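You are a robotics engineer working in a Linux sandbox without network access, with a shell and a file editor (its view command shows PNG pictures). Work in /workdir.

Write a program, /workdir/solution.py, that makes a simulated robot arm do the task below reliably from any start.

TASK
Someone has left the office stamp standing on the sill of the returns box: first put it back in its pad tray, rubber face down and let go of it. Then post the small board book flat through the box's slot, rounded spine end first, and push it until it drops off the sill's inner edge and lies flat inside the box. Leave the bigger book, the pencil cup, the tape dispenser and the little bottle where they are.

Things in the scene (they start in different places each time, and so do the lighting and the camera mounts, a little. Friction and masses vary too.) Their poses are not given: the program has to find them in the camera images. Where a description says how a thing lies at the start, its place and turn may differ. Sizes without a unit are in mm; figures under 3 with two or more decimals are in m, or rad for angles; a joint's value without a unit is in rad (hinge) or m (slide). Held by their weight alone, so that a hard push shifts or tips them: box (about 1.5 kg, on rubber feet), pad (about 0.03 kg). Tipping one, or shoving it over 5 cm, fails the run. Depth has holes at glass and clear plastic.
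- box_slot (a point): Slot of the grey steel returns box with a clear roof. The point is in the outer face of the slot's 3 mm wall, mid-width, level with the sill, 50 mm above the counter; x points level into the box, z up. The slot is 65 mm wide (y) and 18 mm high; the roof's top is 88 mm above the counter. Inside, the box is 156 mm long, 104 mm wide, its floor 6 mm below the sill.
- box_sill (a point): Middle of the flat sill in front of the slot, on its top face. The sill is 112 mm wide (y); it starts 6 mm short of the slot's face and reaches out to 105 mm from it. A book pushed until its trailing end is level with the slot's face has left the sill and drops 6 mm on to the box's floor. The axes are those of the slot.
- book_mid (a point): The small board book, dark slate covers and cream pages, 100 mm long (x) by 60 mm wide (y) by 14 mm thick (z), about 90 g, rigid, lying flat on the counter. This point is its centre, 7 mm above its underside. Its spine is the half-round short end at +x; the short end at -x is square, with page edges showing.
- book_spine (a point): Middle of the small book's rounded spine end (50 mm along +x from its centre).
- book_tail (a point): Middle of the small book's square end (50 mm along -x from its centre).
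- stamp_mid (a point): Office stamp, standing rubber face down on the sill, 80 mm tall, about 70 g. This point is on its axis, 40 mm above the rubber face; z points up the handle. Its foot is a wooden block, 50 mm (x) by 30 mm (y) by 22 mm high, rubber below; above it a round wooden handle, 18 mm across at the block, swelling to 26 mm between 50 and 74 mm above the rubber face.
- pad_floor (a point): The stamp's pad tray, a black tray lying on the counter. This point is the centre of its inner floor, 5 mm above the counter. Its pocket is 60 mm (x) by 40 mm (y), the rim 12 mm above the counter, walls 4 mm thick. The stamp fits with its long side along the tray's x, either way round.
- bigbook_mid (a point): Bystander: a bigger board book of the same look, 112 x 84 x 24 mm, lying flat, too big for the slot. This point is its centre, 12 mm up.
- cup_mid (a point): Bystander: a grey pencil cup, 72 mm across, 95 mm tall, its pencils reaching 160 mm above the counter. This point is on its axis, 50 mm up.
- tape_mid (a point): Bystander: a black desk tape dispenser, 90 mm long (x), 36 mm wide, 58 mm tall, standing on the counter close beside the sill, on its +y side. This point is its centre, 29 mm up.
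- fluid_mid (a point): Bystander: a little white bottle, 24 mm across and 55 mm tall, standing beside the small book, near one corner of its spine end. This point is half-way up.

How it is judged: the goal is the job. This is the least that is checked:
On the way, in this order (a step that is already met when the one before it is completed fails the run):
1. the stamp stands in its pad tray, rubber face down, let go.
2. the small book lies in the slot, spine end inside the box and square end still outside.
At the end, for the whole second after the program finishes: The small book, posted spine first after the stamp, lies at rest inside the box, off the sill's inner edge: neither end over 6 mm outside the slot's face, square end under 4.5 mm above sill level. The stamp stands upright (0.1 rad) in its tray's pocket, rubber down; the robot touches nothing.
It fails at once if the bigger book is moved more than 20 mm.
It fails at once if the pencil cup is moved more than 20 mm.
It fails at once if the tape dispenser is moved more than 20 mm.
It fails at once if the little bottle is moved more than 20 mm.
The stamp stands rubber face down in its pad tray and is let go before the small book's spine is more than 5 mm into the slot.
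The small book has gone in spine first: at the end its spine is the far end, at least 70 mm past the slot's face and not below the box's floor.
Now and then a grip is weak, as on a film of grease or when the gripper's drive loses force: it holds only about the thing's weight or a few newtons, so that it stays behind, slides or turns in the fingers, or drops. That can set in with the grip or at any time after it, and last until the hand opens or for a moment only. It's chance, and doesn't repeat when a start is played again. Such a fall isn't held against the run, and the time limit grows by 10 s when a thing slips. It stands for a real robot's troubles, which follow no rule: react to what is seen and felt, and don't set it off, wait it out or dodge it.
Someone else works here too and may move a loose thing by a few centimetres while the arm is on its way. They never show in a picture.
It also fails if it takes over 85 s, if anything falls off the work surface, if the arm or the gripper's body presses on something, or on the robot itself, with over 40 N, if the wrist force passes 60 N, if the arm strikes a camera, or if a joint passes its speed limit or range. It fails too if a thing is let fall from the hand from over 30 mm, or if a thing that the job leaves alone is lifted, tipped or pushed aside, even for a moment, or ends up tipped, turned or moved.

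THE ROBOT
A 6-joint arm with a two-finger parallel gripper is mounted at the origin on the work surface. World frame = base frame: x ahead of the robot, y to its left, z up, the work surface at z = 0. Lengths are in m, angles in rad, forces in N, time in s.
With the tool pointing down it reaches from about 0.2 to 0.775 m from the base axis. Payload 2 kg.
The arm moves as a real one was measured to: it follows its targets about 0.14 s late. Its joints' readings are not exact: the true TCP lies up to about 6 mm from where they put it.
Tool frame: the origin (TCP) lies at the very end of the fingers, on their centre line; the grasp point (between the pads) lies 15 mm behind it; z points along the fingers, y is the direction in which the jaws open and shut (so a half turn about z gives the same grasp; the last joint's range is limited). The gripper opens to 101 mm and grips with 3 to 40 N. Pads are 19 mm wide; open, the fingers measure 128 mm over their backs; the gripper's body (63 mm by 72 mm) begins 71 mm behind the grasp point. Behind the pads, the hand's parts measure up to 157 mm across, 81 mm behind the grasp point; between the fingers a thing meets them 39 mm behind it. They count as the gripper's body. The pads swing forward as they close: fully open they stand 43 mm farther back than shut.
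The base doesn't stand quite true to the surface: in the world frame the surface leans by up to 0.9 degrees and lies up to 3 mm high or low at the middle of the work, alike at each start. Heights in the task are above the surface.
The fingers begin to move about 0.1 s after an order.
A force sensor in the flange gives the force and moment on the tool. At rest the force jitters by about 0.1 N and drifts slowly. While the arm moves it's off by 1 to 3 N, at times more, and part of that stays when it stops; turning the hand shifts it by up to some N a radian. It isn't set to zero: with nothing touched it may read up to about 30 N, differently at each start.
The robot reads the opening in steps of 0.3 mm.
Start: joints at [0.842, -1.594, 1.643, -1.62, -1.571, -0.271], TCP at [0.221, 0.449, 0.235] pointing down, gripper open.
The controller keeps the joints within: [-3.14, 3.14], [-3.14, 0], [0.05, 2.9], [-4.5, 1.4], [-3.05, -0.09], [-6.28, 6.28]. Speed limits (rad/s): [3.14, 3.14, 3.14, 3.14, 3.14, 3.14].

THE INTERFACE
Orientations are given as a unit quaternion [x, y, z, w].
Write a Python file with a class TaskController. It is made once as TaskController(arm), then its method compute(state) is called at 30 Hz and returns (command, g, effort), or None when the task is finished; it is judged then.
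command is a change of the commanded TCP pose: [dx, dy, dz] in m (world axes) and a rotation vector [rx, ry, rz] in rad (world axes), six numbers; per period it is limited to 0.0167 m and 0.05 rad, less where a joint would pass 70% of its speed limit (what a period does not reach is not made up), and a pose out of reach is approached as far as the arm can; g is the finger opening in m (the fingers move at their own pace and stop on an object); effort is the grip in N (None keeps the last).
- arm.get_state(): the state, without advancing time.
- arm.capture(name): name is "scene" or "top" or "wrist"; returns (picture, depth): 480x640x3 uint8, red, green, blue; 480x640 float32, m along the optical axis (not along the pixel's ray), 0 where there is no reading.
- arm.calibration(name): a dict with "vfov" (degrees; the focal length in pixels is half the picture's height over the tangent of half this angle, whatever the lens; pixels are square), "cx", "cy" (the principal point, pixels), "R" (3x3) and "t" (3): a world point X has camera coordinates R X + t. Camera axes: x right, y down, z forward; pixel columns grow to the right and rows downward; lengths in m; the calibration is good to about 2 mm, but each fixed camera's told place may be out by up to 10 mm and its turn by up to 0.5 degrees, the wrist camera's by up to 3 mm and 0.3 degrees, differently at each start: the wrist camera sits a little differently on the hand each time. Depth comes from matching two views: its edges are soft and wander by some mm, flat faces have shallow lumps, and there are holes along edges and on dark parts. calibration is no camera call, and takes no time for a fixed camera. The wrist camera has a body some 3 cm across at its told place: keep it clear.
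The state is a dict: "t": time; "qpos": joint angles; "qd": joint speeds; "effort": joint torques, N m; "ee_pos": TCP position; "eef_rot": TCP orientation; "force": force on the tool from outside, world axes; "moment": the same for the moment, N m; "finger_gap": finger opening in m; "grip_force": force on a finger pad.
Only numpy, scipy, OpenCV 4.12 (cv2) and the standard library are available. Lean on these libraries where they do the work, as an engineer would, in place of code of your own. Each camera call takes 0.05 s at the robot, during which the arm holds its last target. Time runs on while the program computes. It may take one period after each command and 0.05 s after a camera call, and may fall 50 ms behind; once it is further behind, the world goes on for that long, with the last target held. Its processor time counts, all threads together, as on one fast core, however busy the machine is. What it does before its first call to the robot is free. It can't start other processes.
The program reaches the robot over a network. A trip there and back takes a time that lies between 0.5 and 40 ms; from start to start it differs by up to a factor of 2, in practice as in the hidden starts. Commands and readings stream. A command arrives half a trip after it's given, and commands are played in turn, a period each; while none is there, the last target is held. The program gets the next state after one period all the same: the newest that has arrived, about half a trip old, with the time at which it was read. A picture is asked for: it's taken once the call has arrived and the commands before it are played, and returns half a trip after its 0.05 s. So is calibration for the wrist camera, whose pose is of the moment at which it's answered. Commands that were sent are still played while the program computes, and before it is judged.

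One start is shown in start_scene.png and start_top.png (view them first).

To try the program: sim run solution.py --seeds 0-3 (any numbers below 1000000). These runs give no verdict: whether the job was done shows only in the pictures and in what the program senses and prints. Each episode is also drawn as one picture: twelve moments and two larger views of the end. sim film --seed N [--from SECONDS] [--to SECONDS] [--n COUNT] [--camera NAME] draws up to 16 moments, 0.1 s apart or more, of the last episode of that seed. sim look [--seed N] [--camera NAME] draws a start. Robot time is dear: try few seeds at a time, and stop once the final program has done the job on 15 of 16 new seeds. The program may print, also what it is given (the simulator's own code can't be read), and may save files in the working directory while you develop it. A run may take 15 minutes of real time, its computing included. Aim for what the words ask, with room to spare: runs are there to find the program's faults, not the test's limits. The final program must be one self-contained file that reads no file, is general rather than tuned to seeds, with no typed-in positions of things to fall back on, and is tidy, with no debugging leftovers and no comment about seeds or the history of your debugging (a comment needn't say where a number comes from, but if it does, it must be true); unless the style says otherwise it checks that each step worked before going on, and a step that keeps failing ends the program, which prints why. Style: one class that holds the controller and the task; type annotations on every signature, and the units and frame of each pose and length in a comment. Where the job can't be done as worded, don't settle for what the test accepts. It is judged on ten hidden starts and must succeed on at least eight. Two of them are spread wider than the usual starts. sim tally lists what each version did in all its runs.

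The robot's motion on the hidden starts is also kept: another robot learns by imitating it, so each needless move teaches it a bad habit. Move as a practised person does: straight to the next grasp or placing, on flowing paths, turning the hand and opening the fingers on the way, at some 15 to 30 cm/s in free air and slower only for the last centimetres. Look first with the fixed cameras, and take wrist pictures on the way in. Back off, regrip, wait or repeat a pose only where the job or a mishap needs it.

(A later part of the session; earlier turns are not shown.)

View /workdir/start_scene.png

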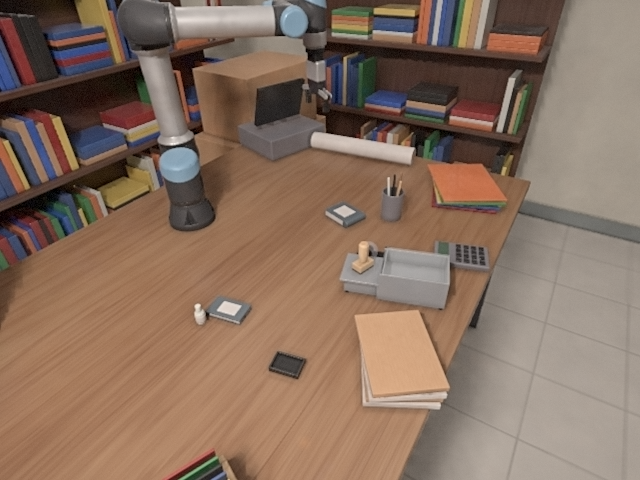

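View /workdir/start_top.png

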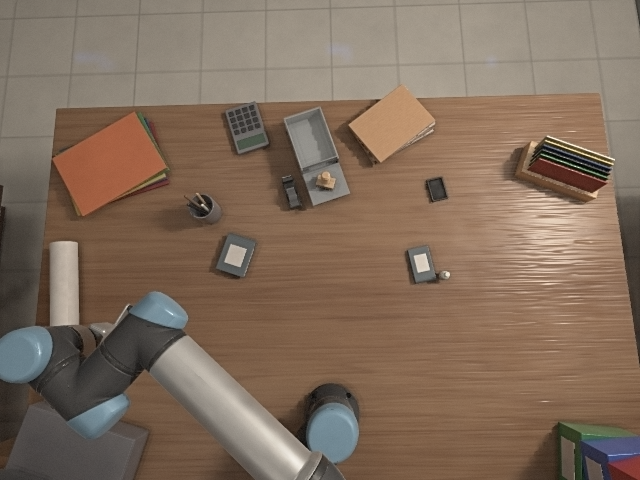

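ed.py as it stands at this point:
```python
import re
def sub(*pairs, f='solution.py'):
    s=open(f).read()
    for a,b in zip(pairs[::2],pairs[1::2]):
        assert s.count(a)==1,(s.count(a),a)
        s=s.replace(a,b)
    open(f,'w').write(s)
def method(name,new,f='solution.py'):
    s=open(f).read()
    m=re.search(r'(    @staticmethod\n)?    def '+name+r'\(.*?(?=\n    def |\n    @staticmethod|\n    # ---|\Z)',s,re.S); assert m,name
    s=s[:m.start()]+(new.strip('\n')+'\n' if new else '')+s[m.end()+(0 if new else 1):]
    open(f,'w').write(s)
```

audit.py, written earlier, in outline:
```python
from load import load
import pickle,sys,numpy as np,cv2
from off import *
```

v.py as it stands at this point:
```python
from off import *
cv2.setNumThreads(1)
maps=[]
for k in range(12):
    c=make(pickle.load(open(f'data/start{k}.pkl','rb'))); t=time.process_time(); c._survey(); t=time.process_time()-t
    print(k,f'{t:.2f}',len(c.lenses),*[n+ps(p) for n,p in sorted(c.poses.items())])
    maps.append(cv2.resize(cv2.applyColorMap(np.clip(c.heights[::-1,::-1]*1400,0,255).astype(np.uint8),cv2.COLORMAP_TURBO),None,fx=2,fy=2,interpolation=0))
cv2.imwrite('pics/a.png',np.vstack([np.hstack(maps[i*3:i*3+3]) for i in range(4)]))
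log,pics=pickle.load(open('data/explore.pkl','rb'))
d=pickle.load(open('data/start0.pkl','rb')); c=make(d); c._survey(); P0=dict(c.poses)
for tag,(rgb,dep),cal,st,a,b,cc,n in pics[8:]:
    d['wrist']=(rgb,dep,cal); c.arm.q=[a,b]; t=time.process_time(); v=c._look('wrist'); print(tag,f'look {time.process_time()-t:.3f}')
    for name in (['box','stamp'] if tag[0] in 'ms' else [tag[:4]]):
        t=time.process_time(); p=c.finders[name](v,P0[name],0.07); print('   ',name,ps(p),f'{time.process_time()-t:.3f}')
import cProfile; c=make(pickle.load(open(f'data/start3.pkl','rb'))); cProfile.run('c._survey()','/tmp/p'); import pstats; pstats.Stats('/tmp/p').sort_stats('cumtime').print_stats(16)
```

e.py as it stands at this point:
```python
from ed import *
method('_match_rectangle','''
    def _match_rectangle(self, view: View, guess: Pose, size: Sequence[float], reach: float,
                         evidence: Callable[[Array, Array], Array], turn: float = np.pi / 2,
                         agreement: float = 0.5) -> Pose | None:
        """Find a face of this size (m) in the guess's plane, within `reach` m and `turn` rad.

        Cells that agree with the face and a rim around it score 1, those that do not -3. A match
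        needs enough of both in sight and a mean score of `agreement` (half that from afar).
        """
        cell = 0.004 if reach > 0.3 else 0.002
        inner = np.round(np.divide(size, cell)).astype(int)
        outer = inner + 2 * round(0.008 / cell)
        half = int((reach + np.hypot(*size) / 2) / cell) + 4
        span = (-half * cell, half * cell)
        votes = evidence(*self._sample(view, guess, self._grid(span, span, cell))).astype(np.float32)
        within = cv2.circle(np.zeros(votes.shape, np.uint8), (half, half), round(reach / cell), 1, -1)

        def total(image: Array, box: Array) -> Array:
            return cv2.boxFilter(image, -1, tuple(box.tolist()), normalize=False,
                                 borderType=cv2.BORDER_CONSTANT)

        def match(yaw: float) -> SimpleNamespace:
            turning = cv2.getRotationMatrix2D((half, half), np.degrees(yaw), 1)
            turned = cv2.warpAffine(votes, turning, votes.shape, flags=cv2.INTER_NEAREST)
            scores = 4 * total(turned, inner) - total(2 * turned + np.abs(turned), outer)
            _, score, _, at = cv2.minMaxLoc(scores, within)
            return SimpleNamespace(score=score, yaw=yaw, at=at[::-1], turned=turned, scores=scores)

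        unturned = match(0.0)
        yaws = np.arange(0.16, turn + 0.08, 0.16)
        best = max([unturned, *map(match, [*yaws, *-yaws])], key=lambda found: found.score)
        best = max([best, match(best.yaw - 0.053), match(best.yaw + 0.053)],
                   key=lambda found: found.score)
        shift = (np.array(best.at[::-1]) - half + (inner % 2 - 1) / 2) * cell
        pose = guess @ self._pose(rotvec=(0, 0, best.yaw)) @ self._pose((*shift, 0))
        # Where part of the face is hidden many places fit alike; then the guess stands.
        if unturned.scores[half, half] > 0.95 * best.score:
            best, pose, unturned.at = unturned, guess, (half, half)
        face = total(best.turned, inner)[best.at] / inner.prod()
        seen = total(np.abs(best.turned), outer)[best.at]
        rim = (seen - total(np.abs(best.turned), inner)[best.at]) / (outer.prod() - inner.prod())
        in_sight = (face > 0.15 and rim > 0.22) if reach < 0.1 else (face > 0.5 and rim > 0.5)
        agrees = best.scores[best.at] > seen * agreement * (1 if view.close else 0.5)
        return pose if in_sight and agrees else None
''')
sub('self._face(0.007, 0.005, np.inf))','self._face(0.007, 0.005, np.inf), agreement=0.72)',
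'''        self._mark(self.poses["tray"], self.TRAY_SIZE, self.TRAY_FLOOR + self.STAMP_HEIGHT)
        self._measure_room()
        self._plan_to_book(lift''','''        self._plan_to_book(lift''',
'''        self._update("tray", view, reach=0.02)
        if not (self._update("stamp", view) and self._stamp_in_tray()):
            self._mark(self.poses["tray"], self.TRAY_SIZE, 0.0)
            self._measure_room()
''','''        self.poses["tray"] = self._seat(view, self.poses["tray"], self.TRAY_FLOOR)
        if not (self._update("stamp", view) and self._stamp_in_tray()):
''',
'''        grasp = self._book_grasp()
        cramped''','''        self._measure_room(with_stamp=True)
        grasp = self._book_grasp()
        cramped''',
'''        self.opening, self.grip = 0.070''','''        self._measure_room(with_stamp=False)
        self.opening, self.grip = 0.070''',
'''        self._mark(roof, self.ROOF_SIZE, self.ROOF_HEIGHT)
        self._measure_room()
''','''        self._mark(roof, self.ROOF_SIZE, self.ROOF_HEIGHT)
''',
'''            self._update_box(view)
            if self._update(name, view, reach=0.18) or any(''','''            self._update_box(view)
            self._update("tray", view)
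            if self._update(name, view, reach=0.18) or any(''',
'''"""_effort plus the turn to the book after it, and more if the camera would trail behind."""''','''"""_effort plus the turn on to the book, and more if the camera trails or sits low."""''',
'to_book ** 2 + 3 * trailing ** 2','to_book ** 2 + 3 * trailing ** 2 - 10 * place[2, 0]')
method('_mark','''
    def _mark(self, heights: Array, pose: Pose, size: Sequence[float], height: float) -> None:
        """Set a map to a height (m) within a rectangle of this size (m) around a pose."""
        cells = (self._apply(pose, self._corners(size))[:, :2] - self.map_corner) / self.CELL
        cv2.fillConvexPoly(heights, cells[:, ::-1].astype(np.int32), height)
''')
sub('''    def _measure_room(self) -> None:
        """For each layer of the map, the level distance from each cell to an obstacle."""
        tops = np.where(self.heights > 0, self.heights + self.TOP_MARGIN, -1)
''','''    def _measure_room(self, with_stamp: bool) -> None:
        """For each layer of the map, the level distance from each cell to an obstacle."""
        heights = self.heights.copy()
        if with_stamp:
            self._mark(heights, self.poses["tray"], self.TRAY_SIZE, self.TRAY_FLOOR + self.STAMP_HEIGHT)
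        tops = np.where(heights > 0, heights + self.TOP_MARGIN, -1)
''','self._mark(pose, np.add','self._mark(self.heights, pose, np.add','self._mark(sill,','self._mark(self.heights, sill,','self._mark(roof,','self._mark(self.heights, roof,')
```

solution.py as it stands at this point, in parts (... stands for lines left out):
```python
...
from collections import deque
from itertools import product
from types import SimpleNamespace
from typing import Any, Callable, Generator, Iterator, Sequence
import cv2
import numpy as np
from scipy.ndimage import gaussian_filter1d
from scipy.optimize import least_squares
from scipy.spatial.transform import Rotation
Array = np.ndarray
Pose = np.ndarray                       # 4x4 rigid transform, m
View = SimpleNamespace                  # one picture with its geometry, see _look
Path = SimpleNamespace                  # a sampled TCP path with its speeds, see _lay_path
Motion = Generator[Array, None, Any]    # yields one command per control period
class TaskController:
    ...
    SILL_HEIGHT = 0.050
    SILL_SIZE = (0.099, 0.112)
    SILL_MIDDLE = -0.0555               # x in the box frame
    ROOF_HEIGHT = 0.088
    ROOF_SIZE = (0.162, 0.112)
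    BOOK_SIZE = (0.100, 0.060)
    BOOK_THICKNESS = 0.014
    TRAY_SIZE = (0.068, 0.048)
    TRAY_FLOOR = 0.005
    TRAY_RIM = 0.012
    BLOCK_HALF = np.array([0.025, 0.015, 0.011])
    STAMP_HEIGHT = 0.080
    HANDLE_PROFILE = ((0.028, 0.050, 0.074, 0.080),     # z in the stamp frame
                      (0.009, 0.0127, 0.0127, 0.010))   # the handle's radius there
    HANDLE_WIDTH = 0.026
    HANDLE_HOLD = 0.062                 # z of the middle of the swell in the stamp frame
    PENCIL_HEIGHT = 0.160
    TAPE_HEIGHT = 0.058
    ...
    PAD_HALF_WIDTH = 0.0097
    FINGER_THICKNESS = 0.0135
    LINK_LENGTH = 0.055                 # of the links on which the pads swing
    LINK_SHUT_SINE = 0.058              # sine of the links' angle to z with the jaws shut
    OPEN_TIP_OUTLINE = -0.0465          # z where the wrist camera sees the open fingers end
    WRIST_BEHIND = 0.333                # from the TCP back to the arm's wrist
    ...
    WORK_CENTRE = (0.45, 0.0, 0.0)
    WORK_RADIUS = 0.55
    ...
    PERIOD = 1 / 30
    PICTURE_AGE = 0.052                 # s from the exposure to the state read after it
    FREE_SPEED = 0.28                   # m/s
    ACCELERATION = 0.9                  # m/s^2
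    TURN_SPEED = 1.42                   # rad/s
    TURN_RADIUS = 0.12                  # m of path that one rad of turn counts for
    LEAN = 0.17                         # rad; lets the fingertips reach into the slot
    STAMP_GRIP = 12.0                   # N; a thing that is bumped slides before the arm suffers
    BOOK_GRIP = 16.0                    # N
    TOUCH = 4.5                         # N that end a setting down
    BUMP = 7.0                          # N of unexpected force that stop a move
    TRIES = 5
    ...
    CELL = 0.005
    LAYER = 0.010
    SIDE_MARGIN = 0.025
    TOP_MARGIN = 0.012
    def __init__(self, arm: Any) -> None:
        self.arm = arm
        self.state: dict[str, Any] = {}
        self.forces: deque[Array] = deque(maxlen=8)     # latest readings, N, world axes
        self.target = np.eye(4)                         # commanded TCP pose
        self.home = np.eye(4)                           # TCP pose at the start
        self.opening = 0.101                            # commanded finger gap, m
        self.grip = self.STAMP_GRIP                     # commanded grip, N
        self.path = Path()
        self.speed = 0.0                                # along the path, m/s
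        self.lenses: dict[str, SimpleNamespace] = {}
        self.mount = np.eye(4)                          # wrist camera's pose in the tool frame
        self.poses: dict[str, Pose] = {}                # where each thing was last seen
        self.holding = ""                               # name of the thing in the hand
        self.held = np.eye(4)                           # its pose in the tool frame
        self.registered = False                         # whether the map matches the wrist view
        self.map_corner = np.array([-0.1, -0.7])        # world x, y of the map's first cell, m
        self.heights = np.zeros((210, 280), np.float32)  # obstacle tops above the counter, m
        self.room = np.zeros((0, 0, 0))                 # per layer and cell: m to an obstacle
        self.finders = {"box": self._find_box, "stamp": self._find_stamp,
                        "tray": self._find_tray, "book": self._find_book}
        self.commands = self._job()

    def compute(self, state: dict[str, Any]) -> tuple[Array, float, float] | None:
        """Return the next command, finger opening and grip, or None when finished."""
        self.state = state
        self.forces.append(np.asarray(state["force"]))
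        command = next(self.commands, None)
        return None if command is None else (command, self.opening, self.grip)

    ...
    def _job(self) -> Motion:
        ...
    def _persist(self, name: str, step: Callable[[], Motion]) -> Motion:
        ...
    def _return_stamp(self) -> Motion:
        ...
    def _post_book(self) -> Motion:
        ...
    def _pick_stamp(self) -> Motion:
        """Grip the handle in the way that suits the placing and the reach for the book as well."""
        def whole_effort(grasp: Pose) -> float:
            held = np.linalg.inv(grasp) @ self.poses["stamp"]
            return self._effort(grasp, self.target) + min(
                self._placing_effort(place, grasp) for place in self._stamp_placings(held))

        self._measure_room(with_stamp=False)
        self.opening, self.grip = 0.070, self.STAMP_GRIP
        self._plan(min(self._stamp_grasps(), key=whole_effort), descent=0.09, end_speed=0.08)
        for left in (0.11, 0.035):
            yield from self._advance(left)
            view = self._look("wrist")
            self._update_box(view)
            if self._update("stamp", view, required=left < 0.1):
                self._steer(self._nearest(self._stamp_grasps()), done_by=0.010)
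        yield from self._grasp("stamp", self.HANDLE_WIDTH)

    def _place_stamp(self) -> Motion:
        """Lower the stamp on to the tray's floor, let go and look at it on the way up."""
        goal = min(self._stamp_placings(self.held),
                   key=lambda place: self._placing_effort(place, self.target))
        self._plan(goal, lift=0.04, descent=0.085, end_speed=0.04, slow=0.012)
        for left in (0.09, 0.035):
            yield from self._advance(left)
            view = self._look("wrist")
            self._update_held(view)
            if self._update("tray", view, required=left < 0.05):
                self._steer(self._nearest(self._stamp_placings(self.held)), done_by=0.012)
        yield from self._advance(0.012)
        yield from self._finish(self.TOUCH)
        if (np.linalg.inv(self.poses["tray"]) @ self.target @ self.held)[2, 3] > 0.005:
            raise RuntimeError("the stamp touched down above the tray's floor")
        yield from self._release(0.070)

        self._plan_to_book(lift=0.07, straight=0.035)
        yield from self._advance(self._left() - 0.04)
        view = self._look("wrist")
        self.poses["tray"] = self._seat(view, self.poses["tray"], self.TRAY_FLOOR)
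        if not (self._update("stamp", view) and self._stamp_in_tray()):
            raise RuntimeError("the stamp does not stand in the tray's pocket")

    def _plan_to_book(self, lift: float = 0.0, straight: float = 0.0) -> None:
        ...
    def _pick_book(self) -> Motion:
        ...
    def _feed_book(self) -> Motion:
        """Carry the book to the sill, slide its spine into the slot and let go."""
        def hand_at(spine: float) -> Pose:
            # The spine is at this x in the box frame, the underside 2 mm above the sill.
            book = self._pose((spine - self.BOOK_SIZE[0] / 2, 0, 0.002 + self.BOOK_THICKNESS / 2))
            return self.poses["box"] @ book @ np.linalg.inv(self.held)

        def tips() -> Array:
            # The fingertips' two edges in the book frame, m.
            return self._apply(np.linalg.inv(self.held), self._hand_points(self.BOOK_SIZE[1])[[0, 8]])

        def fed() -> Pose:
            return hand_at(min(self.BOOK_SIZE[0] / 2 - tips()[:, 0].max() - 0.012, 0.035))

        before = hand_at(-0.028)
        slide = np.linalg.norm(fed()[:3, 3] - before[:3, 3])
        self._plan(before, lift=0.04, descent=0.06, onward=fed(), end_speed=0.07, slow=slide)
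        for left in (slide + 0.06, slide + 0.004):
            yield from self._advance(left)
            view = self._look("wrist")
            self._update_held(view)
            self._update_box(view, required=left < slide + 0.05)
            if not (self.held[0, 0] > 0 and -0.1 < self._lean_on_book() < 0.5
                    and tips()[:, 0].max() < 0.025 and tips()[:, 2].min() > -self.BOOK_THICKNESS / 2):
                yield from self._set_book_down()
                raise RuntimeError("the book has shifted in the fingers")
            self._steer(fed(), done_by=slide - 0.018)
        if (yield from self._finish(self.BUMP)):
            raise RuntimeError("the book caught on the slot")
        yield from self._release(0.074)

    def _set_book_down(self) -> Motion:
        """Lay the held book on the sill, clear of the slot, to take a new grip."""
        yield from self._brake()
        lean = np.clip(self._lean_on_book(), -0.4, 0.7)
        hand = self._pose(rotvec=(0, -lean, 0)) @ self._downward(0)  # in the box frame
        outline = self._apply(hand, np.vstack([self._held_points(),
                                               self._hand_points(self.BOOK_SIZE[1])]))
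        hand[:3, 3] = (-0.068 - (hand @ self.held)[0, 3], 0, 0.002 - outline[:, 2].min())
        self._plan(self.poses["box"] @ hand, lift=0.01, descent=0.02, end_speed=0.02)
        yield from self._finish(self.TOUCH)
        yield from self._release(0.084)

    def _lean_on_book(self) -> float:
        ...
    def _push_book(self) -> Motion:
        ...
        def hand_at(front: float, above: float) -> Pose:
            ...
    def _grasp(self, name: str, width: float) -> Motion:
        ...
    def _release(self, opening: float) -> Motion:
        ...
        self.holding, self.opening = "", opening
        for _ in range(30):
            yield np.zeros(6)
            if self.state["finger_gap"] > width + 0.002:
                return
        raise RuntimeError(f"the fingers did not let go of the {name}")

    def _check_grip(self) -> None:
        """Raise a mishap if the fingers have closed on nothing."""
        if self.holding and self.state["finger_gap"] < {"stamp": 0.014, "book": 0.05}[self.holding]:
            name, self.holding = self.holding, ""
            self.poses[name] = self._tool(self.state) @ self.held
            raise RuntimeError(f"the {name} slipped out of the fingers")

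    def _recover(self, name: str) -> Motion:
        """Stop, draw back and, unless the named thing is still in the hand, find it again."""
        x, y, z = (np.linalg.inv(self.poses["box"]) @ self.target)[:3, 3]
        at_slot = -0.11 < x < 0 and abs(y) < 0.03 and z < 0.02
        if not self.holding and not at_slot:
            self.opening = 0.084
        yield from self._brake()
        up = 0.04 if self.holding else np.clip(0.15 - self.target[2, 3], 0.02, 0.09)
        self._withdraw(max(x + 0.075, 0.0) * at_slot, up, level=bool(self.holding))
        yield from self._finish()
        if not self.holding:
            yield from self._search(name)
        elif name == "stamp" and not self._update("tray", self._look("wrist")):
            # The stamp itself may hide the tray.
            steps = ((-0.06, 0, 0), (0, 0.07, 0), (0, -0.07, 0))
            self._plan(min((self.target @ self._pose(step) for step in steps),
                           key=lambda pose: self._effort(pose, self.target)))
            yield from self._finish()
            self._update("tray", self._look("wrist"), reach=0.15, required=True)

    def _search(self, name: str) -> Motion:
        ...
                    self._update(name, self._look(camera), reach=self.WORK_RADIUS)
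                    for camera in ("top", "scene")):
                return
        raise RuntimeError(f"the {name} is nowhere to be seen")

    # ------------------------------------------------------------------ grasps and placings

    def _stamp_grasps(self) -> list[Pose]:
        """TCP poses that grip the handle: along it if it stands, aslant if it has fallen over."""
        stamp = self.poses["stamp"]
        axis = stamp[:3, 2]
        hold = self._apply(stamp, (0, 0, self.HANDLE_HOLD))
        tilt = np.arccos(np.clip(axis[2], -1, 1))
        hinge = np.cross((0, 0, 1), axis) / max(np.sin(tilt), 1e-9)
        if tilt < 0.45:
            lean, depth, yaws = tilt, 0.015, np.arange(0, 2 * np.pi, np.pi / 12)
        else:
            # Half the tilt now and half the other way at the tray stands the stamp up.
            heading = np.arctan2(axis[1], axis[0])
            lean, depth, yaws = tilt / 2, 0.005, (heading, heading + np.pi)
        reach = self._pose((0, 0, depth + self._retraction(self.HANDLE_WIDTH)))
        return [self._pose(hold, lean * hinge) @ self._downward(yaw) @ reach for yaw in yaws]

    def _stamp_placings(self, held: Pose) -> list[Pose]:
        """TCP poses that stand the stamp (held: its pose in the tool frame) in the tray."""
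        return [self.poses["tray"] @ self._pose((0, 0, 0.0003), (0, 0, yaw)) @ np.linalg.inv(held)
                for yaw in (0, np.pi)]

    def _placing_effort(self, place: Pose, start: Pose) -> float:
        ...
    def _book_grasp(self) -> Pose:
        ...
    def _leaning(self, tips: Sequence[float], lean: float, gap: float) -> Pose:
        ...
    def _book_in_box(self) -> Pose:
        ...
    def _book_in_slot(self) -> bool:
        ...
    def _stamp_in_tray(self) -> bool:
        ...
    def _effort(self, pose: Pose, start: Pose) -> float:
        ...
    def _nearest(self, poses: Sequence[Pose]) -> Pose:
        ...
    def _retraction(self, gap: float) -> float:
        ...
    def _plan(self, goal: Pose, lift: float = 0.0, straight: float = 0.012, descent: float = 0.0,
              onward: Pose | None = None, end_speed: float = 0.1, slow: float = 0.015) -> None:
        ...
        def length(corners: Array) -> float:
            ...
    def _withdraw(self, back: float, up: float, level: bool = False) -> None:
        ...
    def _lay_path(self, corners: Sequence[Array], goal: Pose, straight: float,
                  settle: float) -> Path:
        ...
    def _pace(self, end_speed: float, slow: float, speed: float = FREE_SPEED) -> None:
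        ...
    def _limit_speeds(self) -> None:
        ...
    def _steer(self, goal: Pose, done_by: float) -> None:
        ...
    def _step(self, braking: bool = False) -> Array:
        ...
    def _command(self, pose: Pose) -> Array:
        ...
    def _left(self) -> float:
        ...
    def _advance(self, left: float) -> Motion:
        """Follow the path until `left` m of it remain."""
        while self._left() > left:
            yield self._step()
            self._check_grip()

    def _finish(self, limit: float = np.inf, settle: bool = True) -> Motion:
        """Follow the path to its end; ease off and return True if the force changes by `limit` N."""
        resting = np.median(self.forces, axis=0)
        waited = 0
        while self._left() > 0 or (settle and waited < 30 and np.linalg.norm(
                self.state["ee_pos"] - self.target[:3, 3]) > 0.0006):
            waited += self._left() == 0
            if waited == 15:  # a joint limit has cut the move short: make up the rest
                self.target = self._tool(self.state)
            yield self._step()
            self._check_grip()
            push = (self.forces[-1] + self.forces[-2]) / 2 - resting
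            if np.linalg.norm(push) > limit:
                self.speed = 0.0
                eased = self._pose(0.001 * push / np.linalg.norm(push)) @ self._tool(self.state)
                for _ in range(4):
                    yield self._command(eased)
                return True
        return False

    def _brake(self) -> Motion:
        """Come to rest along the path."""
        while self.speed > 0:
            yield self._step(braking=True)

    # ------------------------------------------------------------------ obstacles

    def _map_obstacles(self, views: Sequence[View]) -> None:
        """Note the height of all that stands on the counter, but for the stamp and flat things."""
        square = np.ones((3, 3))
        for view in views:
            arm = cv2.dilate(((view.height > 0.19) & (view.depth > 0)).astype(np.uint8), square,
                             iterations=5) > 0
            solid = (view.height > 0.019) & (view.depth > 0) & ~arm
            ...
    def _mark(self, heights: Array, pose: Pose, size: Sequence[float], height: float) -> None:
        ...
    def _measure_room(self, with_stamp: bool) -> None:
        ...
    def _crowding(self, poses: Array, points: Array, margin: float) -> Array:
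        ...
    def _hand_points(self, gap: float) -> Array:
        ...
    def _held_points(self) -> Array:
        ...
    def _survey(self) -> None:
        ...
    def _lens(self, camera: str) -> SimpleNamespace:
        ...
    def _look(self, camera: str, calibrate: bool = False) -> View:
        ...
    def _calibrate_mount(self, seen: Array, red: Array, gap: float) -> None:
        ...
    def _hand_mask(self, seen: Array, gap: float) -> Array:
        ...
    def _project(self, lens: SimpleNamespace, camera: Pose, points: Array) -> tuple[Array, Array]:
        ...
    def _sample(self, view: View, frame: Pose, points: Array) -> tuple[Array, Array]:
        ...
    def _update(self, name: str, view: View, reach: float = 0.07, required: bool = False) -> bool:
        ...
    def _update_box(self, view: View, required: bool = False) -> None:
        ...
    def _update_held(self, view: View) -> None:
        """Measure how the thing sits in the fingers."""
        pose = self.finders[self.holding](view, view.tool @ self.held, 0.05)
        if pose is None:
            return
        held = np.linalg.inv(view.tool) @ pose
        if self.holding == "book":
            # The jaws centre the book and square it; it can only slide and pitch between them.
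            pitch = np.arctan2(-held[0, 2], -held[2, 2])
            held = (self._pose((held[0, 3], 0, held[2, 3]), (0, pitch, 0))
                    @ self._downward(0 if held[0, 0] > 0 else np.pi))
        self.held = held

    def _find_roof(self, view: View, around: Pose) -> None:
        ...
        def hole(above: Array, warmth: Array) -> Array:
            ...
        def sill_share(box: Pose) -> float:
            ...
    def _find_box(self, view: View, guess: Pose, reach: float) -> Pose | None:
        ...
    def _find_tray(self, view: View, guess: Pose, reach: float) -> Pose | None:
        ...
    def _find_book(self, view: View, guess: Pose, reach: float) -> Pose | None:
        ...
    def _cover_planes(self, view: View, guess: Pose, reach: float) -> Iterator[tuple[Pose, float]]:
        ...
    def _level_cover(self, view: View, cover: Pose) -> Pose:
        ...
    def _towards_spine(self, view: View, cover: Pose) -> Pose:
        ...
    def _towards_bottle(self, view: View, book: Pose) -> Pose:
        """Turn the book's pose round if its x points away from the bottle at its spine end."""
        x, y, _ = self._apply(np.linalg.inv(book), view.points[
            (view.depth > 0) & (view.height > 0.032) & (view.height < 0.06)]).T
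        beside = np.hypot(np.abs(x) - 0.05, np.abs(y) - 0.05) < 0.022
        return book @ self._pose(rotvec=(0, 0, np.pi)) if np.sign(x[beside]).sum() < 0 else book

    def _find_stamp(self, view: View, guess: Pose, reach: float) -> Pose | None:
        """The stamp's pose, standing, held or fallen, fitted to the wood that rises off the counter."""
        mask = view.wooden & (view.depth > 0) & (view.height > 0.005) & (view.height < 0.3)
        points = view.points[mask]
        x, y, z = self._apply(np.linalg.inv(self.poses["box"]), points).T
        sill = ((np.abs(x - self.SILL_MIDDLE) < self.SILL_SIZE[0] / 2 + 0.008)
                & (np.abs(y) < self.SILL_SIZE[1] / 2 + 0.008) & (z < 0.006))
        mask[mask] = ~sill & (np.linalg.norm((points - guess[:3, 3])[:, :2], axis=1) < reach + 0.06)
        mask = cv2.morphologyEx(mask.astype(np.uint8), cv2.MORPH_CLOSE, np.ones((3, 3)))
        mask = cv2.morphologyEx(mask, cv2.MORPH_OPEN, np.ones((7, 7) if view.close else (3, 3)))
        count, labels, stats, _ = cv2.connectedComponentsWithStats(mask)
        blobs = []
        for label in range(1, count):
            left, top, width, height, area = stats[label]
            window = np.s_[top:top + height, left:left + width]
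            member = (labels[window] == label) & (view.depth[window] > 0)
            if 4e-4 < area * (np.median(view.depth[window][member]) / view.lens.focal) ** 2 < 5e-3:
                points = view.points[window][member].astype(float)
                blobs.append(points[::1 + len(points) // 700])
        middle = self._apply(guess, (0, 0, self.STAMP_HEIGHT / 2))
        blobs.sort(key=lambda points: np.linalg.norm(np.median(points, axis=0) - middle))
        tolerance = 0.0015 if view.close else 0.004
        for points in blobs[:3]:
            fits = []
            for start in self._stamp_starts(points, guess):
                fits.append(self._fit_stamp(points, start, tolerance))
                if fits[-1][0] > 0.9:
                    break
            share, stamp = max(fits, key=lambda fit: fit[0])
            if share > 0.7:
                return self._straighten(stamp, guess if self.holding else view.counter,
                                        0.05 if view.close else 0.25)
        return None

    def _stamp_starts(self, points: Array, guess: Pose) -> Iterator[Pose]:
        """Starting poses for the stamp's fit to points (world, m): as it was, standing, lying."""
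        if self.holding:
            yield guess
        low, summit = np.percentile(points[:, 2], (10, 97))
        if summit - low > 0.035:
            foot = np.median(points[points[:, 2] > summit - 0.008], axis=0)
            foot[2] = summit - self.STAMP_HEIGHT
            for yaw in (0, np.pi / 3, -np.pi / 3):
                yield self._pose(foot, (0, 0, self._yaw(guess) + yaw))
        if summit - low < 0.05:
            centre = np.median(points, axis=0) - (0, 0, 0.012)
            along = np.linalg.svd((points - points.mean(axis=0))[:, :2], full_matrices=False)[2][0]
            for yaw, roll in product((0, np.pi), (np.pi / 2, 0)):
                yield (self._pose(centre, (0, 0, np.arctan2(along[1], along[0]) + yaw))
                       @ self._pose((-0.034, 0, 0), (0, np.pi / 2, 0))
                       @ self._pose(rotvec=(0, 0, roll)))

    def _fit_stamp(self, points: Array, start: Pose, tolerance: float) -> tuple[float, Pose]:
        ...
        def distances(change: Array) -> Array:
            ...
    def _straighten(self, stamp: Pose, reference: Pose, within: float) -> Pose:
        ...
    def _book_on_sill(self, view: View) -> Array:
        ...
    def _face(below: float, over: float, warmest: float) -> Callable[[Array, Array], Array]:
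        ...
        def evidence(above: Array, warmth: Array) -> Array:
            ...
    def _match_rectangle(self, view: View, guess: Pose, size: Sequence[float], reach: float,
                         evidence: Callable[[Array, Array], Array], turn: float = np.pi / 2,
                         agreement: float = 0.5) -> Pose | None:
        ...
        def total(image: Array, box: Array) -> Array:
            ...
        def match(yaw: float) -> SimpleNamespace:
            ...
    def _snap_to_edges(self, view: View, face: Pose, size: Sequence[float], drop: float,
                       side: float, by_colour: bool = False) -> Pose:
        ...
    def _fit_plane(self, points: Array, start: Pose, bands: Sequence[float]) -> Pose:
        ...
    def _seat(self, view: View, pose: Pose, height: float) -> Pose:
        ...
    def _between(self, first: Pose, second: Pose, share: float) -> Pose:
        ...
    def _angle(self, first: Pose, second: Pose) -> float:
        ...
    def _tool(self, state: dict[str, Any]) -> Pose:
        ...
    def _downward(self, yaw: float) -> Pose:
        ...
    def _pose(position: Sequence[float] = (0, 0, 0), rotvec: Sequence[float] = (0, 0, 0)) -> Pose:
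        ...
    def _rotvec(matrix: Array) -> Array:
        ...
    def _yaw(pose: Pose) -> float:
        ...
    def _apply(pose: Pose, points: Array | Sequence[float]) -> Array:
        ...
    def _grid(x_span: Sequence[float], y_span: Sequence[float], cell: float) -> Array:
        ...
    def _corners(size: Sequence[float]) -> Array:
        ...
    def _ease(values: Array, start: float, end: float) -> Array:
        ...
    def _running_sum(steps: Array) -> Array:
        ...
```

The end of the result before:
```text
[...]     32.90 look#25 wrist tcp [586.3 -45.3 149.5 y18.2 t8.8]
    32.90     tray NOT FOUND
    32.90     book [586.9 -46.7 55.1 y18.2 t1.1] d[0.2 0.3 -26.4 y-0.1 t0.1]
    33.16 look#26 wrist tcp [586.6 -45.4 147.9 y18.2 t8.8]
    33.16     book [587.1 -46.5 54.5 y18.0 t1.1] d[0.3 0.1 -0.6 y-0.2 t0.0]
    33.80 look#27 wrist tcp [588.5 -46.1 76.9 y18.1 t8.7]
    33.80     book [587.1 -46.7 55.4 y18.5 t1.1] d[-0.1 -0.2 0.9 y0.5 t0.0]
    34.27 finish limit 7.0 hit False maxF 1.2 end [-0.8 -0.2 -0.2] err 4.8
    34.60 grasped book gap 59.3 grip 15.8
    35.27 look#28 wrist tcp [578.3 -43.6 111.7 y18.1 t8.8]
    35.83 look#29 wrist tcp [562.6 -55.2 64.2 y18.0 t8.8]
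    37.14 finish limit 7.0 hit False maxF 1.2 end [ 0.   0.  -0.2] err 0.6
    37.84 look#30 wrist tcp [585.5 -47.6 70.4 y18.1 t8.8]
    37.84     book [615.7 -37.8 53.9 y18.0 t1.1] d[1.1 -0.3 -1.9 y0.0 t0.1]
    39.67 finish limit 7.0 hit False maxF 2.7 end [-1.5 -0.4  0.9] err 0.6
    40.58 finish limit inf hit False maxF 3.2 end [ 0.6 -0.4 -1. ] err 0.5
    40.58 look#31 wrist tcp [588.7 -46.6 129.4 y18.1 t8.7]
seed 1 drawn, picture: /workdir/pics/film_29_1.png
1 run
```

```bash
cd /workdir; cat > e.py <<'E'
from ed import *
sub('''            if self._update("tray", view, required=left < 0.05):
''','''            # A slanted hand, after standing a fallen stamp up, may well not see the tray.
            if self._update("tray", view, required=left < 0.05 and goal[2, 2] < -0.9):
''',
'''        yield from self._finish(self.TOUCH)
        if (np.linalg.inv(self.poses["tray"]) @ self.target @ self.held)[2, 3] > 0.005:
            raise RuntimeError("the stamp touched down above the tray's floor")
''','''        if (yield from self._finish(self.TOUCH)):
            view = self._look("wrist")
            self._update_held(view)
            self.poses["stamp"] = view.tool @ self.held
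            if not self._stamp_in_tray():
                raise RuntimeError("the stamp touched down before it reached the tray's floor")
''',
'''            self._update("tray", view)
            if self._update(name''','''            if self._update(name''',
'''        elif name == "stamp" and not self._update("tray", self._look("wrist")):
''','''        elif (name == "stamp" and not self._update("tray", self._look("wrist"))
              and self.target[2, 2] < -0.9):
''',
'''and more if the camera trails or sits low."""''','''and more if the tray would be hard to see."""''',
'3 * trailing ** 2 - 10 * place[2, 0]','3 * trailing ** 2 + 10 * place[2, 0]',
'''        before = hand_at(-0.028)
''','''        x, y, z = self._apply(np.linalg.inv(self.poses["box"]) @ self.target @ self.held,
                              (self.BOOK_SIZE[0] / 2, 0, 0))
        if -0.005 < x < 0.02 and abs(y) < 0.02 and z < 0.015:  # picked up with its spine under the lip
            self._withdraw(back=x + 0.02, up=0.004, level=True)
            yield from self._finish(self.BUMP)
        before = hand_at(-0.028)
''',
'TRIES = 5','TRIES = 6',
'''        self.path = Path()
''','''        self.trail: deque[Array] = deque(maxlen=15)     # latest commanded TCP positions, world, m
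        self.path = Path()
''',
'''        command = next(self.commands, None)
''','''        command = next(self.commands, None)
        self.trail.append(self.target[:3, 3])
''',
'''            yield self._step()
            self._check_grip()

''','''            yield self._step()
            self._check_going()

''','''            yield self._step()
            self._check_grip()
''','''            yield self._step()
            self._check_going()
''',
'''            yield self._step(braking=True)
''','''            yield self._step(braking=True)
        if self._strayed():
            for _ in range(12):
                yield np.zeros(6)
            self.target = self._tool(self.state)
            self.trail.clear()

    def _strayed(self) -> bool:
        """Whether the arm is off its commanded path, as when a pose was out of reach."""
        return all(np.linalg.norm(point - self.state["ee_pos"]) > 0.015 for point in self.trail)
''',
'"""Come to rest along the path."""','"""Come to rest along the path, and take up from where the arm really is."""')
method('_check_grip','''
    def _check_going(self) -> None:
        """Raise a mishap if the fingers have closed on nothing or the arm has left its path."""
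        if self.holding and self.state["finger_gap"] < {"stamp": 0.014, "book": 0.05}[self.holding]:
            name, self.holding = self.holding, ""
            self.poses[name] = self._tool(self.state) @ self.held
            raise RuntimeError(f"the {name} slipped out of the fingers")
        if self._strayed():
            raise RuntimeError("the arm cannot follow its path")
''')
method('_stamp_grasps','''
    def _stamp_grasps(self) -> list[Pose]:
        """TCP poses that grip the handle: along it if it stands, aslant if it has fallen over."""
        axis = self.poses["stamp"][:3, 2]
        hold = self._apply(self.poses["stamp"], (0, 0, self.HANDLE_HOLD))
        tilt = np.arccos(np.clip(axis[2], -1, 1))
        hinge = np.cross((0, 0, 1), axis) / max(np.sin(tilt), 1e-9)
        if tilt < 0.45:
            depth, leans, yaws = 0.015, [tilt], np.arange(0, 2 * np.pi, np.pi / 12)
        else:
            # Some of the tilt now and the rest the other way at the tray stands the stamp up.
            heading = np.arctan2(axis[1], axis[0])
            depth, leans, yaws = 0.005, [0.5 * tilt, 0.33 * tilt], (heading, heading + np.pi)
        reach = self._pose((0, 0, depth + self._retraction(self.HANDLE_WIDTH)))
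        return [self._pose(hold, lean * hinge) @ self._downward(yaw) @ reach
                for lean, yaw in product(leans, yaws)]
''')
sub('3 * trailing ** 2 + 10 * place[2, 0]','3 * trailing ** 2 + 10 * max(place[2, 0], 0.0)')
method('_find_stamp','''
    def _find_stamp(self, view: View, guess: Pose, reach: float) -> Pose | None:
        """The stamp's pose, standing, held or fallen, fitted to wood that rises off the counter."""
        middle = self._apply(guess, (0, 0, self.STAMP_HEIGHT / 2))
        blobs = [(np.linalg.norm((np.median(points, axis=0) - middle)[:2]), points)
                 for points in self._wooden_blobs(view)]
        for distance, points in sorted(blobs, key=lambda blob: blob[0])[:3]:
            if distance > reach + 0.03:
                break
            best, stamp = 0.7, None
            for start in self._stamp_starts(points, guess):
                share, pose = self._fit_stamp(points, start, 0.0015 if view.close else 0.004)
                if share > best and self._stamp_is_solid(view, pose):
                    best, stamp = share, pose
                if best > 0.9:
                    break
            if stamp is not None:
                return self._straighten(stamp, guess if self.holding else view.counter,
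                                        0.05 if view.close else 0.25)
        return None

    def _wooden_blobs(self, view: View) -> Iterator[Array]:
        """Points (world, m) of each patch of wood above the counter that is about the stamp's size."""
        mask = view.wooden & (view.depth > 0) & (view.height > 0.005) & (view.height < 0.35)
        x, y, z = self._apply(np.linalg.inv(self.poses["box"]), view.points[mask]).T
        # The counter's colour bleeds on to the edges of the sill.
        mask[mask] = ((np.abs(x - self.SILL_MIDDLE) > self.SILL_SIZE[0] / 2 + 0.008)
                      | (np.abs(y) > self.SILL_SIZE[1] / 2 + 0.008) | (z > 0.006))
        mask = cv2.morphologyEx(mask.astype(np.uint8), cv2.MORPH_CLOSE, np.ones((3, 3)))
        mask = cv2.morphologyEx(mask, cv2.MORPH_OPEN, np.ones((7, 7) if view.close else (3, 3)))
        _, labels, stats, _ = cv2.connectedComponentsWithStats(mask)
        for label, (left, top, width, height, area) in enumerate(stats[1:], start=1):
            window = np.s_[top:top + height, left:left + width]
            member = (labels[window] == label) & (view.depth[window] > 0)
            if 4e-4 < area * (np.median(view.depth[window][member]) / view.lens.focal) ** 2 < 5e-3:
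                points = view.points[window][member].astype(float)
                yield points[::1 + len(points) // 700]

    def _stamp_is_solid(self, view: View, stamp: Pose) -> bool:
        """Whether the depth shows a surface just before most of the stamp's inside, and none behind."""
        inside = [*product((-0.019, 0, 0.019), (-0.009, 0.009), (0.011,)),
                  *product((0,), (0,), np.linspace(0.03, 0.072, 6))]
        pixels, depth = self._project(view.lens, np.linalg.inv(stamp) @ view.camera, np.array([inside]))
        reading = cv2.remap(view.depth, pixels, None, cv2.INTER_NEAREST)
        cover = (depth - reading)[reading > 0]
        return bool(np.sum(cover < -0.004) <= (1 if view.close else 3) and np.sum(cover > 0) >= 7)
''')
E
python3 e.py; cat > v6.py <<'E'
from audit import *
for key in sys.argv[1:]:
    d=load(key); out=[]
    for i,sh in enumerate(d['shots']):
        if i<1 or 'box' not in sh['poses']: continue
        c,v=replay(d,i)
        nxt=d['shots'][min(i+1,len(d['shots'])-1)]
        if c.holding=='stamp': p=c._find_stamp(v,v.tool@c.held,0.05); out.append(f'#{i} held {p is not None}')
        elif c.holding=='' and np.linalg.norm((v.tool-c.poses['stamp'])[:2,3])<0.2: out.append(f'#{i} '+ps(c._find_stamp(v,c.poses['stamp'],0.18 if v.close else 0.55)))
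    print(key,*out,sep='\n   ' if len(out)>8 else ' ')
E
python3 v6.py r37456 r56476 r14260 r73326 r95568 r37460 r51808 r87376 r15995 r29672;  OMP_NUM_THREADS=1 python3 v.py | head -12 | cut -c1-10,90-150
```

```text
r37456
   #2 [571.8 -71.6 48.3 yaw -65.1 tilt 1.2]
   #3 [572.7 -71.5 48.9 yaw -65.8 tilt 1.1]
   #4 [750.2 -113.6 14.2 yaw -42.4 tilt 88.1]
   #5 [575.6 -71.1 49.5 yaw 114.9 tilt 1.2]
   #6 [575.7 -71.5 49.3 yaw -65.1 tilt 1.2]
   #7 [575.1 -71.5 48.8 yaw -64.8 tilt 1.2]
   #8 [574.5 -71.1 48.6 yaw -65.2 tilt 1.0]
   #9 [574.3 -70.9 48.7 yaw -65.5 tilt 1.0]
   #10 [574.4 -70.9 48.8 yaw -65.9 tilt 1.0]
   #11 [574.3 -71.6 48.8 yaw -66.3 tilt 1.1]
   #12 held True
   #13 held True
   #14 held True
   #15 held True
   #16 [581.3 275.1 -2.6 yaw -177.3 tilt 1.4]
r56476
   #2 [584.6 112.4 46.9 yaw 10.6 tilt 1.2]
   #3 [585.8 113.0 46.8 yaw 12.2 tilt 1.1]
   #4 held True
   #5 held True
   #6 [486.4 324.3 8.6 yaw -22.4 tilt 47.2]
   #7 [476.4 300.6 22.7 yaw -22.3 tilt 78.9]
   #8 [477.4 303.2 22.8 yaw -22.0 tilt 78.7]
   #9 [476.6 305.2 22.7 yaw -21.9 tilt 78.5]
   #10 held True
   #11 held True
   #12 held True
   #13 held True
   #14 held True
   #15 held True
   #16 held True
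   #17 held True
   #18 held True
   #19 held True
r14260
   #2 [561.0 14.9 47.6 yaw 45.5 tilt 1.2]
   #3 [561.8 14.7 47.9 yaw 45.1 tilt 1.2]
   #4 None
   #5 [583.1 -232.8 29.6 yaw -140.3 tilt 75.7]
   #6 None
   #7 [579.7 -224.7 31.0 yaw -155.2 tilt 75.8]
   #8 held True
   #9 held True
   #10 held False
   #11 held False
   #12 held True
   #13 held False
   #14 held True
   #15 [430.5 -343.9 6.3 yaw 1.7 tilt 0.3]
   #16 None
   #17 None
   #18 None
   #19 [430.0 -346.7 6.8 yaw 2.6 tilt 0.8]
   #20 [429.9 -346.4 7.2 yaw 1.4 tilt 0.8]
   #21 [429.9 -346.0 5.5 yaw 2.2 tilt 0.8]
   #22 held True
   #23 held True
   #24 [430.5 -346.3 6.2 yaw -0.2 tilt 0.8]
r73326 #2 [467.0 93.7 47.3 yaw -93.9 tilt 1.2] #3 [467.5 93.9 47.6 yaw -95.5 tilt 1.1] #4 held True #5 held True #6 [569.7 320.7 -3.1 yaw -28.9 tilt 1.1] #7 None
r95568 #2 [460.5 59.6 47.7 yaw -102.1 tilt 1.3] #3 [461.4 60.3 47.7 yaw -102.1 tilt 1.3] #4 held True #5 held True #6 [323.5 -387.2 8.2 yaw -178.3 tilt 0.7]
r37460 #2 [455.6 62.6 47.7 yaw -103.9 tilt 1.3] #3 [456.7 63.0 47.9 yaw -103.5 tilt 1.3] #4 held True #5 held True #6 [478.1 -393.0 8.3 yaw -152.5 tilt 0.9]
r51808 #2 [459.7 140.3 46.9 yaw 59.1 tilt 1.4] #3 [458.9 140.4 46.6 yaw 59.0 tilt 1.4] #4 held True #5 held True #6 [487.0 323.4 -2.9 yaw -16.6 tilt 1.4] #14 None #15 None
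r87376 #2 [491.4 4.9 49.2 yaw -5.5 tilt 1.1] #3 [492.2 5.1 48.9 yaw -7.2 tilt 1.1] #4 held True #5 held True #6 [328.5 224.7 -0.0 yaw -36.5 tilt 1.4]
r15995 #2 [478.6 18.8 48.6 yaw 117.0 tilt 1.4] #3 [480.7 18.1 48.4 yaw 115.1 tilt 1.4] #4 held True #5 held True #6 [622.5 -352.6 5.2 yaw 139.1 tilt 1.1]
r29672 #2 None #3 [495.0 103.1 47.3 yaw 83.6 tilt 1.2] #4 held True #5 held True #6 [408.6 -360.2 6.5 yaw 158.8 tilt 0.6]
0 0.30 2 bstamp[490.4 18.8 48.6 yaw -60.2 tilt 0.0] tray[626.3 -351.3 5
1 0.24 2 b stamp[481.8 95.2 48.8 yaw -98.3 tilt 0.0] tray[563.7 330.9 5
2 0.23 2 b] stamp[568.9 -60.9 48.9 yaw 115.6 tilt 0.0] tray[573.5 289.4
3 0.22 2 bamp[568.7 8.2 50.0 yaw 47.0 tilt 0.0] tray[446.0 -378.0 5.0 y
4 0.20 2 b] stamp[461.3 62.7 49.1 yaw -102.1 tilt 0.0] tray[318.0 -386.
5 0.17 2 b0] stamp[588.7 109.5 47.7 yaw 18.2 tilt 0.0] tray[488.0 318.2
6 0.23 2 btamp[456.4 59.7 49.6 yaw 70.1 tilt 0.0] tray[480.6 -396.7 5.0
7 0.18 2 b] stamp[460.0 140.0 47.6 yaw 50.9 tilt 0.0] tray[489.3 322.0 
8 0.23 2 bstamp[499.7 98.0 49.6 yaw 84.1 tilt 0.0] tray[399.4 -381.5 5.
9 0.25 2 b stamp[506.1 5.9 47.4 yaw -6.9 tilt 0.0] tray[364.8 240.5 5.0
10 0.28 2 0] stamp[408.4 -102.7 51.8 yaw 32.3 tilt 0.0] tray[362.0 314.
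11 0.24 2 ] stamp[606.2 38.7 48.6 yaw 1.5 tilt 0.0] tray[318.4 -346.2 5
```

```bash
cd /workdir; cat > e.py <<'E'
from ed import *
method('_stamp_is_solid','''
    def _stamp_is_solid(self, view: View, stamp: Pose) -> bool:
        """Whether the depth shows the stamp's inside covered and the room beside its handle free."""
        camera = np.linalg.inv(stamp) @ view.camera

        def cover(points: Sequence[Sequence[float]]) -> Array:
            # How far before each point (stamp frame) the seen surface lies, m; NaN if unknown.
            pixels, depth = self._project(view.lens, camera, np.array([points]))
            reading = cv2.remap(view.depth, pixels, None, cv2.INTER_NEAREST)
            return np.where(reading > 0, depth - reading, np.nan)

        inside = cover([*product((-0.019, 0, 0.019), (-0.009, 0.009), (0.011,)),
                        *product((0,), (0,), np.linspace(0.03, 0.072, 6))])
        across = np.cross((0, 0, 1), camera[:3, 3]) / np.linalg.norm(camera[:2, 3])
        beside = cover([across * side + (0, 0, z) for side in (-0.024, 0.024) for z in (0.04, 0.055, 0.07)])
        return bool(np.sum(inside < -0.004) <= (1 if view.close else 3) and np.sum(inside > 0) >= 7
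                    and np.sum(beside > -0.003) < 3)
''')
sub('''        middle = self._apply(guess, (0, 0, self.STAMP_HEIGHT / 2))
        blobs = [(np.linalg.norm((np.median(points, axis=0) - middle)[:2]), points)
                 for points in self._wooden_blobs(view)]
''','''        middle = self._apply(guess, (0, 0, self.STAMP_HEIGHT / 2))
        blobs = [(np.linalg.norm((np.median(points, axis=0) - middle)[:2]), points)
                 for points in self._wooden_blobs(view, middle, reach + 0.045 if reach < 0.1 else 2.0)]
''','''    def _wooden_blobs(self, view: View) -> Iterator[Array]:
        """Points (world, m) of each patch of wood above the counter that is about the stamp's size."""
''','''    def _wooden_blobs(self, view: View, centre: Array, radius: float) -> Iterator[Array]:
        """Points of each stamp-sized patch of wood above the counter within a ball (world, m)."""
''','''        x, y, z = self._apply(np.linalg.inv(self.poses["box"]), view.points[mask]).T
''','''        mask[mask] = np.linalg.norm(view.points[mask] - centre, axis=1) < radius
        x, y, z = self._apply(np.linalg.inv(self.poses["box"]), view.points[mask]).T
''','if not (self._update("stamp", view) and','if not (self._update("stamp", view, reach=0.02) and',
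'view.tool @ self.held, 0.05)','view.tool @ self.held, 0.03)')
E
python3 e.py; sed -i 's/c.held,0.05/c.held,0.03/' v6.py; python3 v6.py r37456 r56476 r14260 r73326 r95568 r37460 r51808 r87376 r15995 r29672 | tr '\n' ' ' | sed 's/#[0-9]* held True//g; s/  */ /g';  OMP_NUM_THREADS=1 python3 v.py | head -12 | cut -c1-10,90-150;. ./inj.sh; inj "{}" "{'stamp':(0,0.009,0),'book':(0,0.005,0)}" 5 | grep -v 'look#\|   box\|   held' | cut -c1-150;  inj "{'stamp':0.9,'book':0.8}" "{}" 0,6 | grep -v '^    [0-9.]* [^s]' | cut -c1-150
```

```text
r37456 #2 [571.8 -71.6 48.3 yaw -65.1 tilt 1.2] #3 [572.7 -71.5 48.9 yaw -65.8 tilt 1.1] #4 None #5 [575.6 -71.1 49.5 yaw 114.9 tilt 1.2] #6 [575.7 -71.5 49.3 yaw -65.1 tilt 1.2] #7 [575.1 -71.5 48.8 yaw -64.8 tilt 1.2] #8 [574.5 -71.1 48.6 yaw -65.2 tilt 1.0] #9 [574.3 -70.9 48.7 yaw -65.5 tilt 1.0] #10 [574.4 -70.9 48.8 yaw -65.9 tilt 1.0] #11 [574.3 -71.6 48.8 yaw -66.3 tilt 1.1] #16 [581.3 275.1 -2.6 yaw -177.3 tilt 1.4] r56476 #2 [584.6 112.4 46.9 yaw 10.6 tilt 1.2] #3 [585.8 113.0 46.8 yaw 12.2 tilt 1.1] #6 [486.4 324.3 8.6 yaw -22.4 tilt 47.2] #7 [476.4 300.6 22.7 yaw -22.3 tilt 78.9] #8 [477.4 303.2 22.8 yaw -22.0 tilt 78.7] #9 [476.6 305.2 22.7 yaw -21.9 tilt 78.5] r14260 #2 [561.0 14.9 47.6 yaw 45.5 tilt 1.2] #3 [561.8 14.7 47.9 yaw 45.1 tilt 1.2] #4 None #5 [583.1 -232.8 29.6 yaw -140.3 tilt 75.7] #6 None #7 [579.7 -224.7 31.0 yaw -155.2 tilt 75.8] #15 [430.5 -343.9 6.3 yaw 1.7 tilt 0.3] #16 None #17 None #18 None #19 [430.0 -346.7 6.8 yaw 2.6 tilt 0.8] #20 [429.9 -346.4 7.2 yaw 1.4 tilt 0.8] #21 [429.9 -346.0 5.5 yaw 2.2 tilt 0.8] #24 [430.5 -346.3 6.2 yaw -0.2 tilt 0.8] r73326 #2 [467.0 93.7 47.3 yaw -93.9 tilt 1.2] #3 [467.5 93.9 47.6 yaw -95.5 tilt 1.1] #6 [569.7 320.7 -3.1 yaw -28.9 tilt 1.1] #7 None r95568 #2 [460.5 59.6 47.7 yaw -102.1 tilt 1.3] #3 [461.4 60.3 47.7 yaw -102.1 tilt 1.3] #6 [323.5 -387.2 8.2 yaw -178.3 tilt 0.7] r37460 #2 [455.6 62.6 47.7 yaw -103.9 tilt 1.3] #3 [456.7 63.0 47.9 yaw -103.5 tilt 1.3] #6 [478.1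 -393.0 8.3 yaw -152.5 tilt 0.9] r51808 #2 [459.7 140.3 46.9 yaw 59.1 tilt 1.4] #3 [458.9 140.4 46.6 yaw 59.0 tilt 1.4] #6 [487.0 323.4 -2.9 yaw -16.6 tilt 1.4] #14 None #15 None r87376 #2 [491.4 4.9 49.2 yaw -5.5 tilt 1.1] #3 [492.2 5.1 48.9 yaw -7.2 tilt 1.1] #6 [328.5 224.7 -0.0 yaw -36.5 tilt 1.4] r15995 #2 [478.6 18.8 48.6 yaw 117.0 tilt 1.4] #3 [480.7 18.1 48.4 yaw 115.1 tilt 1.4] #6 [622.5 -352.6 5.2 yaw 139.1 tilt 1.1] r29672 #2 None #3 [495.0 103.1 47.3 yaw 83.6 tilt 1.2] #6 [408.6 -360.2 6.5 yaw 158.8 tilt 0.6] 0 0.28 2 bstamp[490.4 18.8 48.6 yaw -60.2 tilt 0.0] tray[626.3 -351.3 5
1 0.20 2 b stamp[481.8 95.2 48.8 yaw -98.3 tilt 0.0] tray[563.7 330.9 5
2 0.18 2 b] stamp[568.9 -60.9 48.9 yaw 115.6 tilt 0.0] tray[573.5 289.4
3 0.20 2 bamp[568.7 8.2 50.0 yaw 47.0 tilt 0.0] tray[446.0 -378.0 5.0 y
4 0.18 2 b] stamp[461.3 62.7 49.1 yaw -102.1 tilt 0.0] tray[318.0 -386.
5 0.16 2 b0] stamp[588.7 109.5 47.7 yaw 18.2 tilt 0.0] tray[488.0 318.2
6 0.21 2 btamp[456.4 59.7 49.6 yaw 70.1 tilt 0.0] tray[480.6 -396.7 5.0
7 0.17 2 b] stamp[460.0 140.0 47.6 yaw 50.9 tilt 0.0] tray[489.3 322.0 
8 0.20 2 bstamp[499.7 98.0 49.6 yaw 84.1 tilt 0.0] tray[399.4 -381.5 5.
9 0.17 2 b stamp[506.1 5.9 47.4 yaw -6.9 tilt 0.0] tray[364.8 240.5 5.0
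10 0.18 2 0] stamp[408.4 -102.7 51.8 yaw 32.3 tilt 0.0] tray[362.0 314.
11 0.19 2 ] stamp[606.2 38.7 48.6 yaw 1.5 tilt 0.0] tray[318.4 -346.2 5
seed 5: ran (25.19 s, 0.05 s of it while the program computed)
  peaks (forces smoothed over 0.04 s; joint_speed as a share of its limit): {'wrist_N': 18.96, 'joint_speed': 0.58}
  printed:
    6.0 s: the stamp touched down before it reached the tray's floor.
    12.8 s: the book slipped out of the fingers.
    Done: the stamp is in its tray and the book is in the box.
    log r56476
    1.98     stamp [584.7 112.4 46.9 y10.7 t1.2] d[-2.3 1.8 -1.5 y10.6 t1.2]
    2.52     stamp [585.9 113.0 46.9 y12.0 t1.1] d[1.3 0.4 -0.0 y1.3 t0.0]
    3.05 finish limit 7.0 hit False maxF 1.3 end [ 0.1  0.6 -1.2] err 6.7
    3.62 grasped stamp gap 25.2 grip 13.3
    4.58     tray [484.6 318.5 -1.0 y-21.7 t1.2] d[-4.3 3.4 -6.0 y-3.4 t1.2]
    5.12     tray [484.2 318.5 -0.7 y-21.3 t1.3] d[-0.4 -0.2 0.3 y0.4 t0.1]
    5.98 finish limit 4.5 hit True maxF 23.5 end [-0.8 -0.9  6.4] err 1.6
    5.98 RECOVER
    6.72 finish limit inf hit False maxF 9.6 end [ 0.5 -0.4 -8.3] err 0.4
    6.72     tray [484.2 320.1 -0.8 y-21.6 t1.3] d[-0.5 1.5 -0.1 y-0.3 t0.0]
    7.12     tray [484.1 319.8 -1.2 y-21.2 t1.3] d[-0.1 -0.3 -0.4 y0.4 t0.0]
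    7.62     tray [484.2 320.1 -0.6 y-22.1 t1.3] d[0.0 0.3 0.6 y-0.9 t0.0]
    8.55 finish limit 4.5 hit False maxF 0.7 end [-0.1  0.3  0.3] err 0.5
    9.02     stamp [484.1 319.9 -2.3 y-23.5 t1.3] d[0.1 -0.0 -2.4 y-1.3 t0.1]
    10.98     book [572.1 -211.5 8.1 y-163.7 t1.0] d[-1.2 -0.5 1.1 y1.0 t1.0]
    11.58     book [572.9 -211.2 8.0 y-162.9 t1.0] d[-0.9 -0.1 -0.0 y0.8 t0.0]
    12.08 finish limit 7.0 hit False maxF 1.4 end [ 0.2  0.5 -0.9] err 4.4
    12.48 grasped book gap 59.3 grip 16.5
    12.82 RECOVER
    13.85 finish limit inf hit False maxF 2.1 end [ 0.   0.8 -0.2] err 0.6
    13.85     book [572.3 -211.2 8.2 y-162.9 t1.0] d[1.2 3.5 -17.9 y0.5 t0.1]
    14.22     book [572.6 -210.8 8.1 y-162.8 t1.0] d[-0.3 -0.3 -0.1 y0.1 t0.0]
    14.82     book [572.9 -210.6 8.1 y-163.1 t1.0] d[-0.4 -0.1 0.0 y-0.3 t0.0]
    15.32 finish limit 7.0 hit False maxF 1.4 end [-0.2 -0.  -1.2] err 3.9
    15.72 grasped book gap 59.3 grip 16.5
    20.38 finish limit 7.0 hit False maxF 1.6 end [-0.2 -1.  -0.2] err 0.5
    21.08     book [618.6 109.6 52.7 y-8.9 t1.1] d[1.5 0.3 -1.9 y0.1 t0.0]
    22.92 finish limit 7.0 hit False maxF 2.5 end [-1.5  0.6  0.1] err 0.5
    23.82 finish limit inf hit False maxF 2.3 end [ 0.7 -0.6 -0.8] err 0.4
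seed 5 drawn, picture: /workdir/pics/film_30_5.png
1 run
seed 0: ran (27.44 s, 0.07 s of it while the program computed)
  peaks (forces smoothed over 0.04 s; joint_speed as a share of its limit): {'wrist_N': 3.88, 'joint_speed': 0.53}
  printed:
    5.0 s: the stamp slipped out of the fingers.
    16.1 s: the book slipped out of the fingers.
    Done: the stamp is in its tray and the book is in the box.
    log r15995
seed 6: ran (32.32 s, 0.28 s of it while the program computed)
  peaks (forces smoothed over 0.04 s; joint_speed as a share of its limit): {'wrist_N': 3.84, 'joint_speed': 0.55}
  printed:
    4.9 s: the stamp slipped out of the fingers.
    21.6 s: the book slipped out of the fingers.
    Done: the stamp is in its tray and the book is in the box.
    log r37460
seed 0 drawn, picture: /workdir/pics/film_32_0.png
seed 6 drawn, picture: /workdir/pics/film_32_6.png
2 run
```

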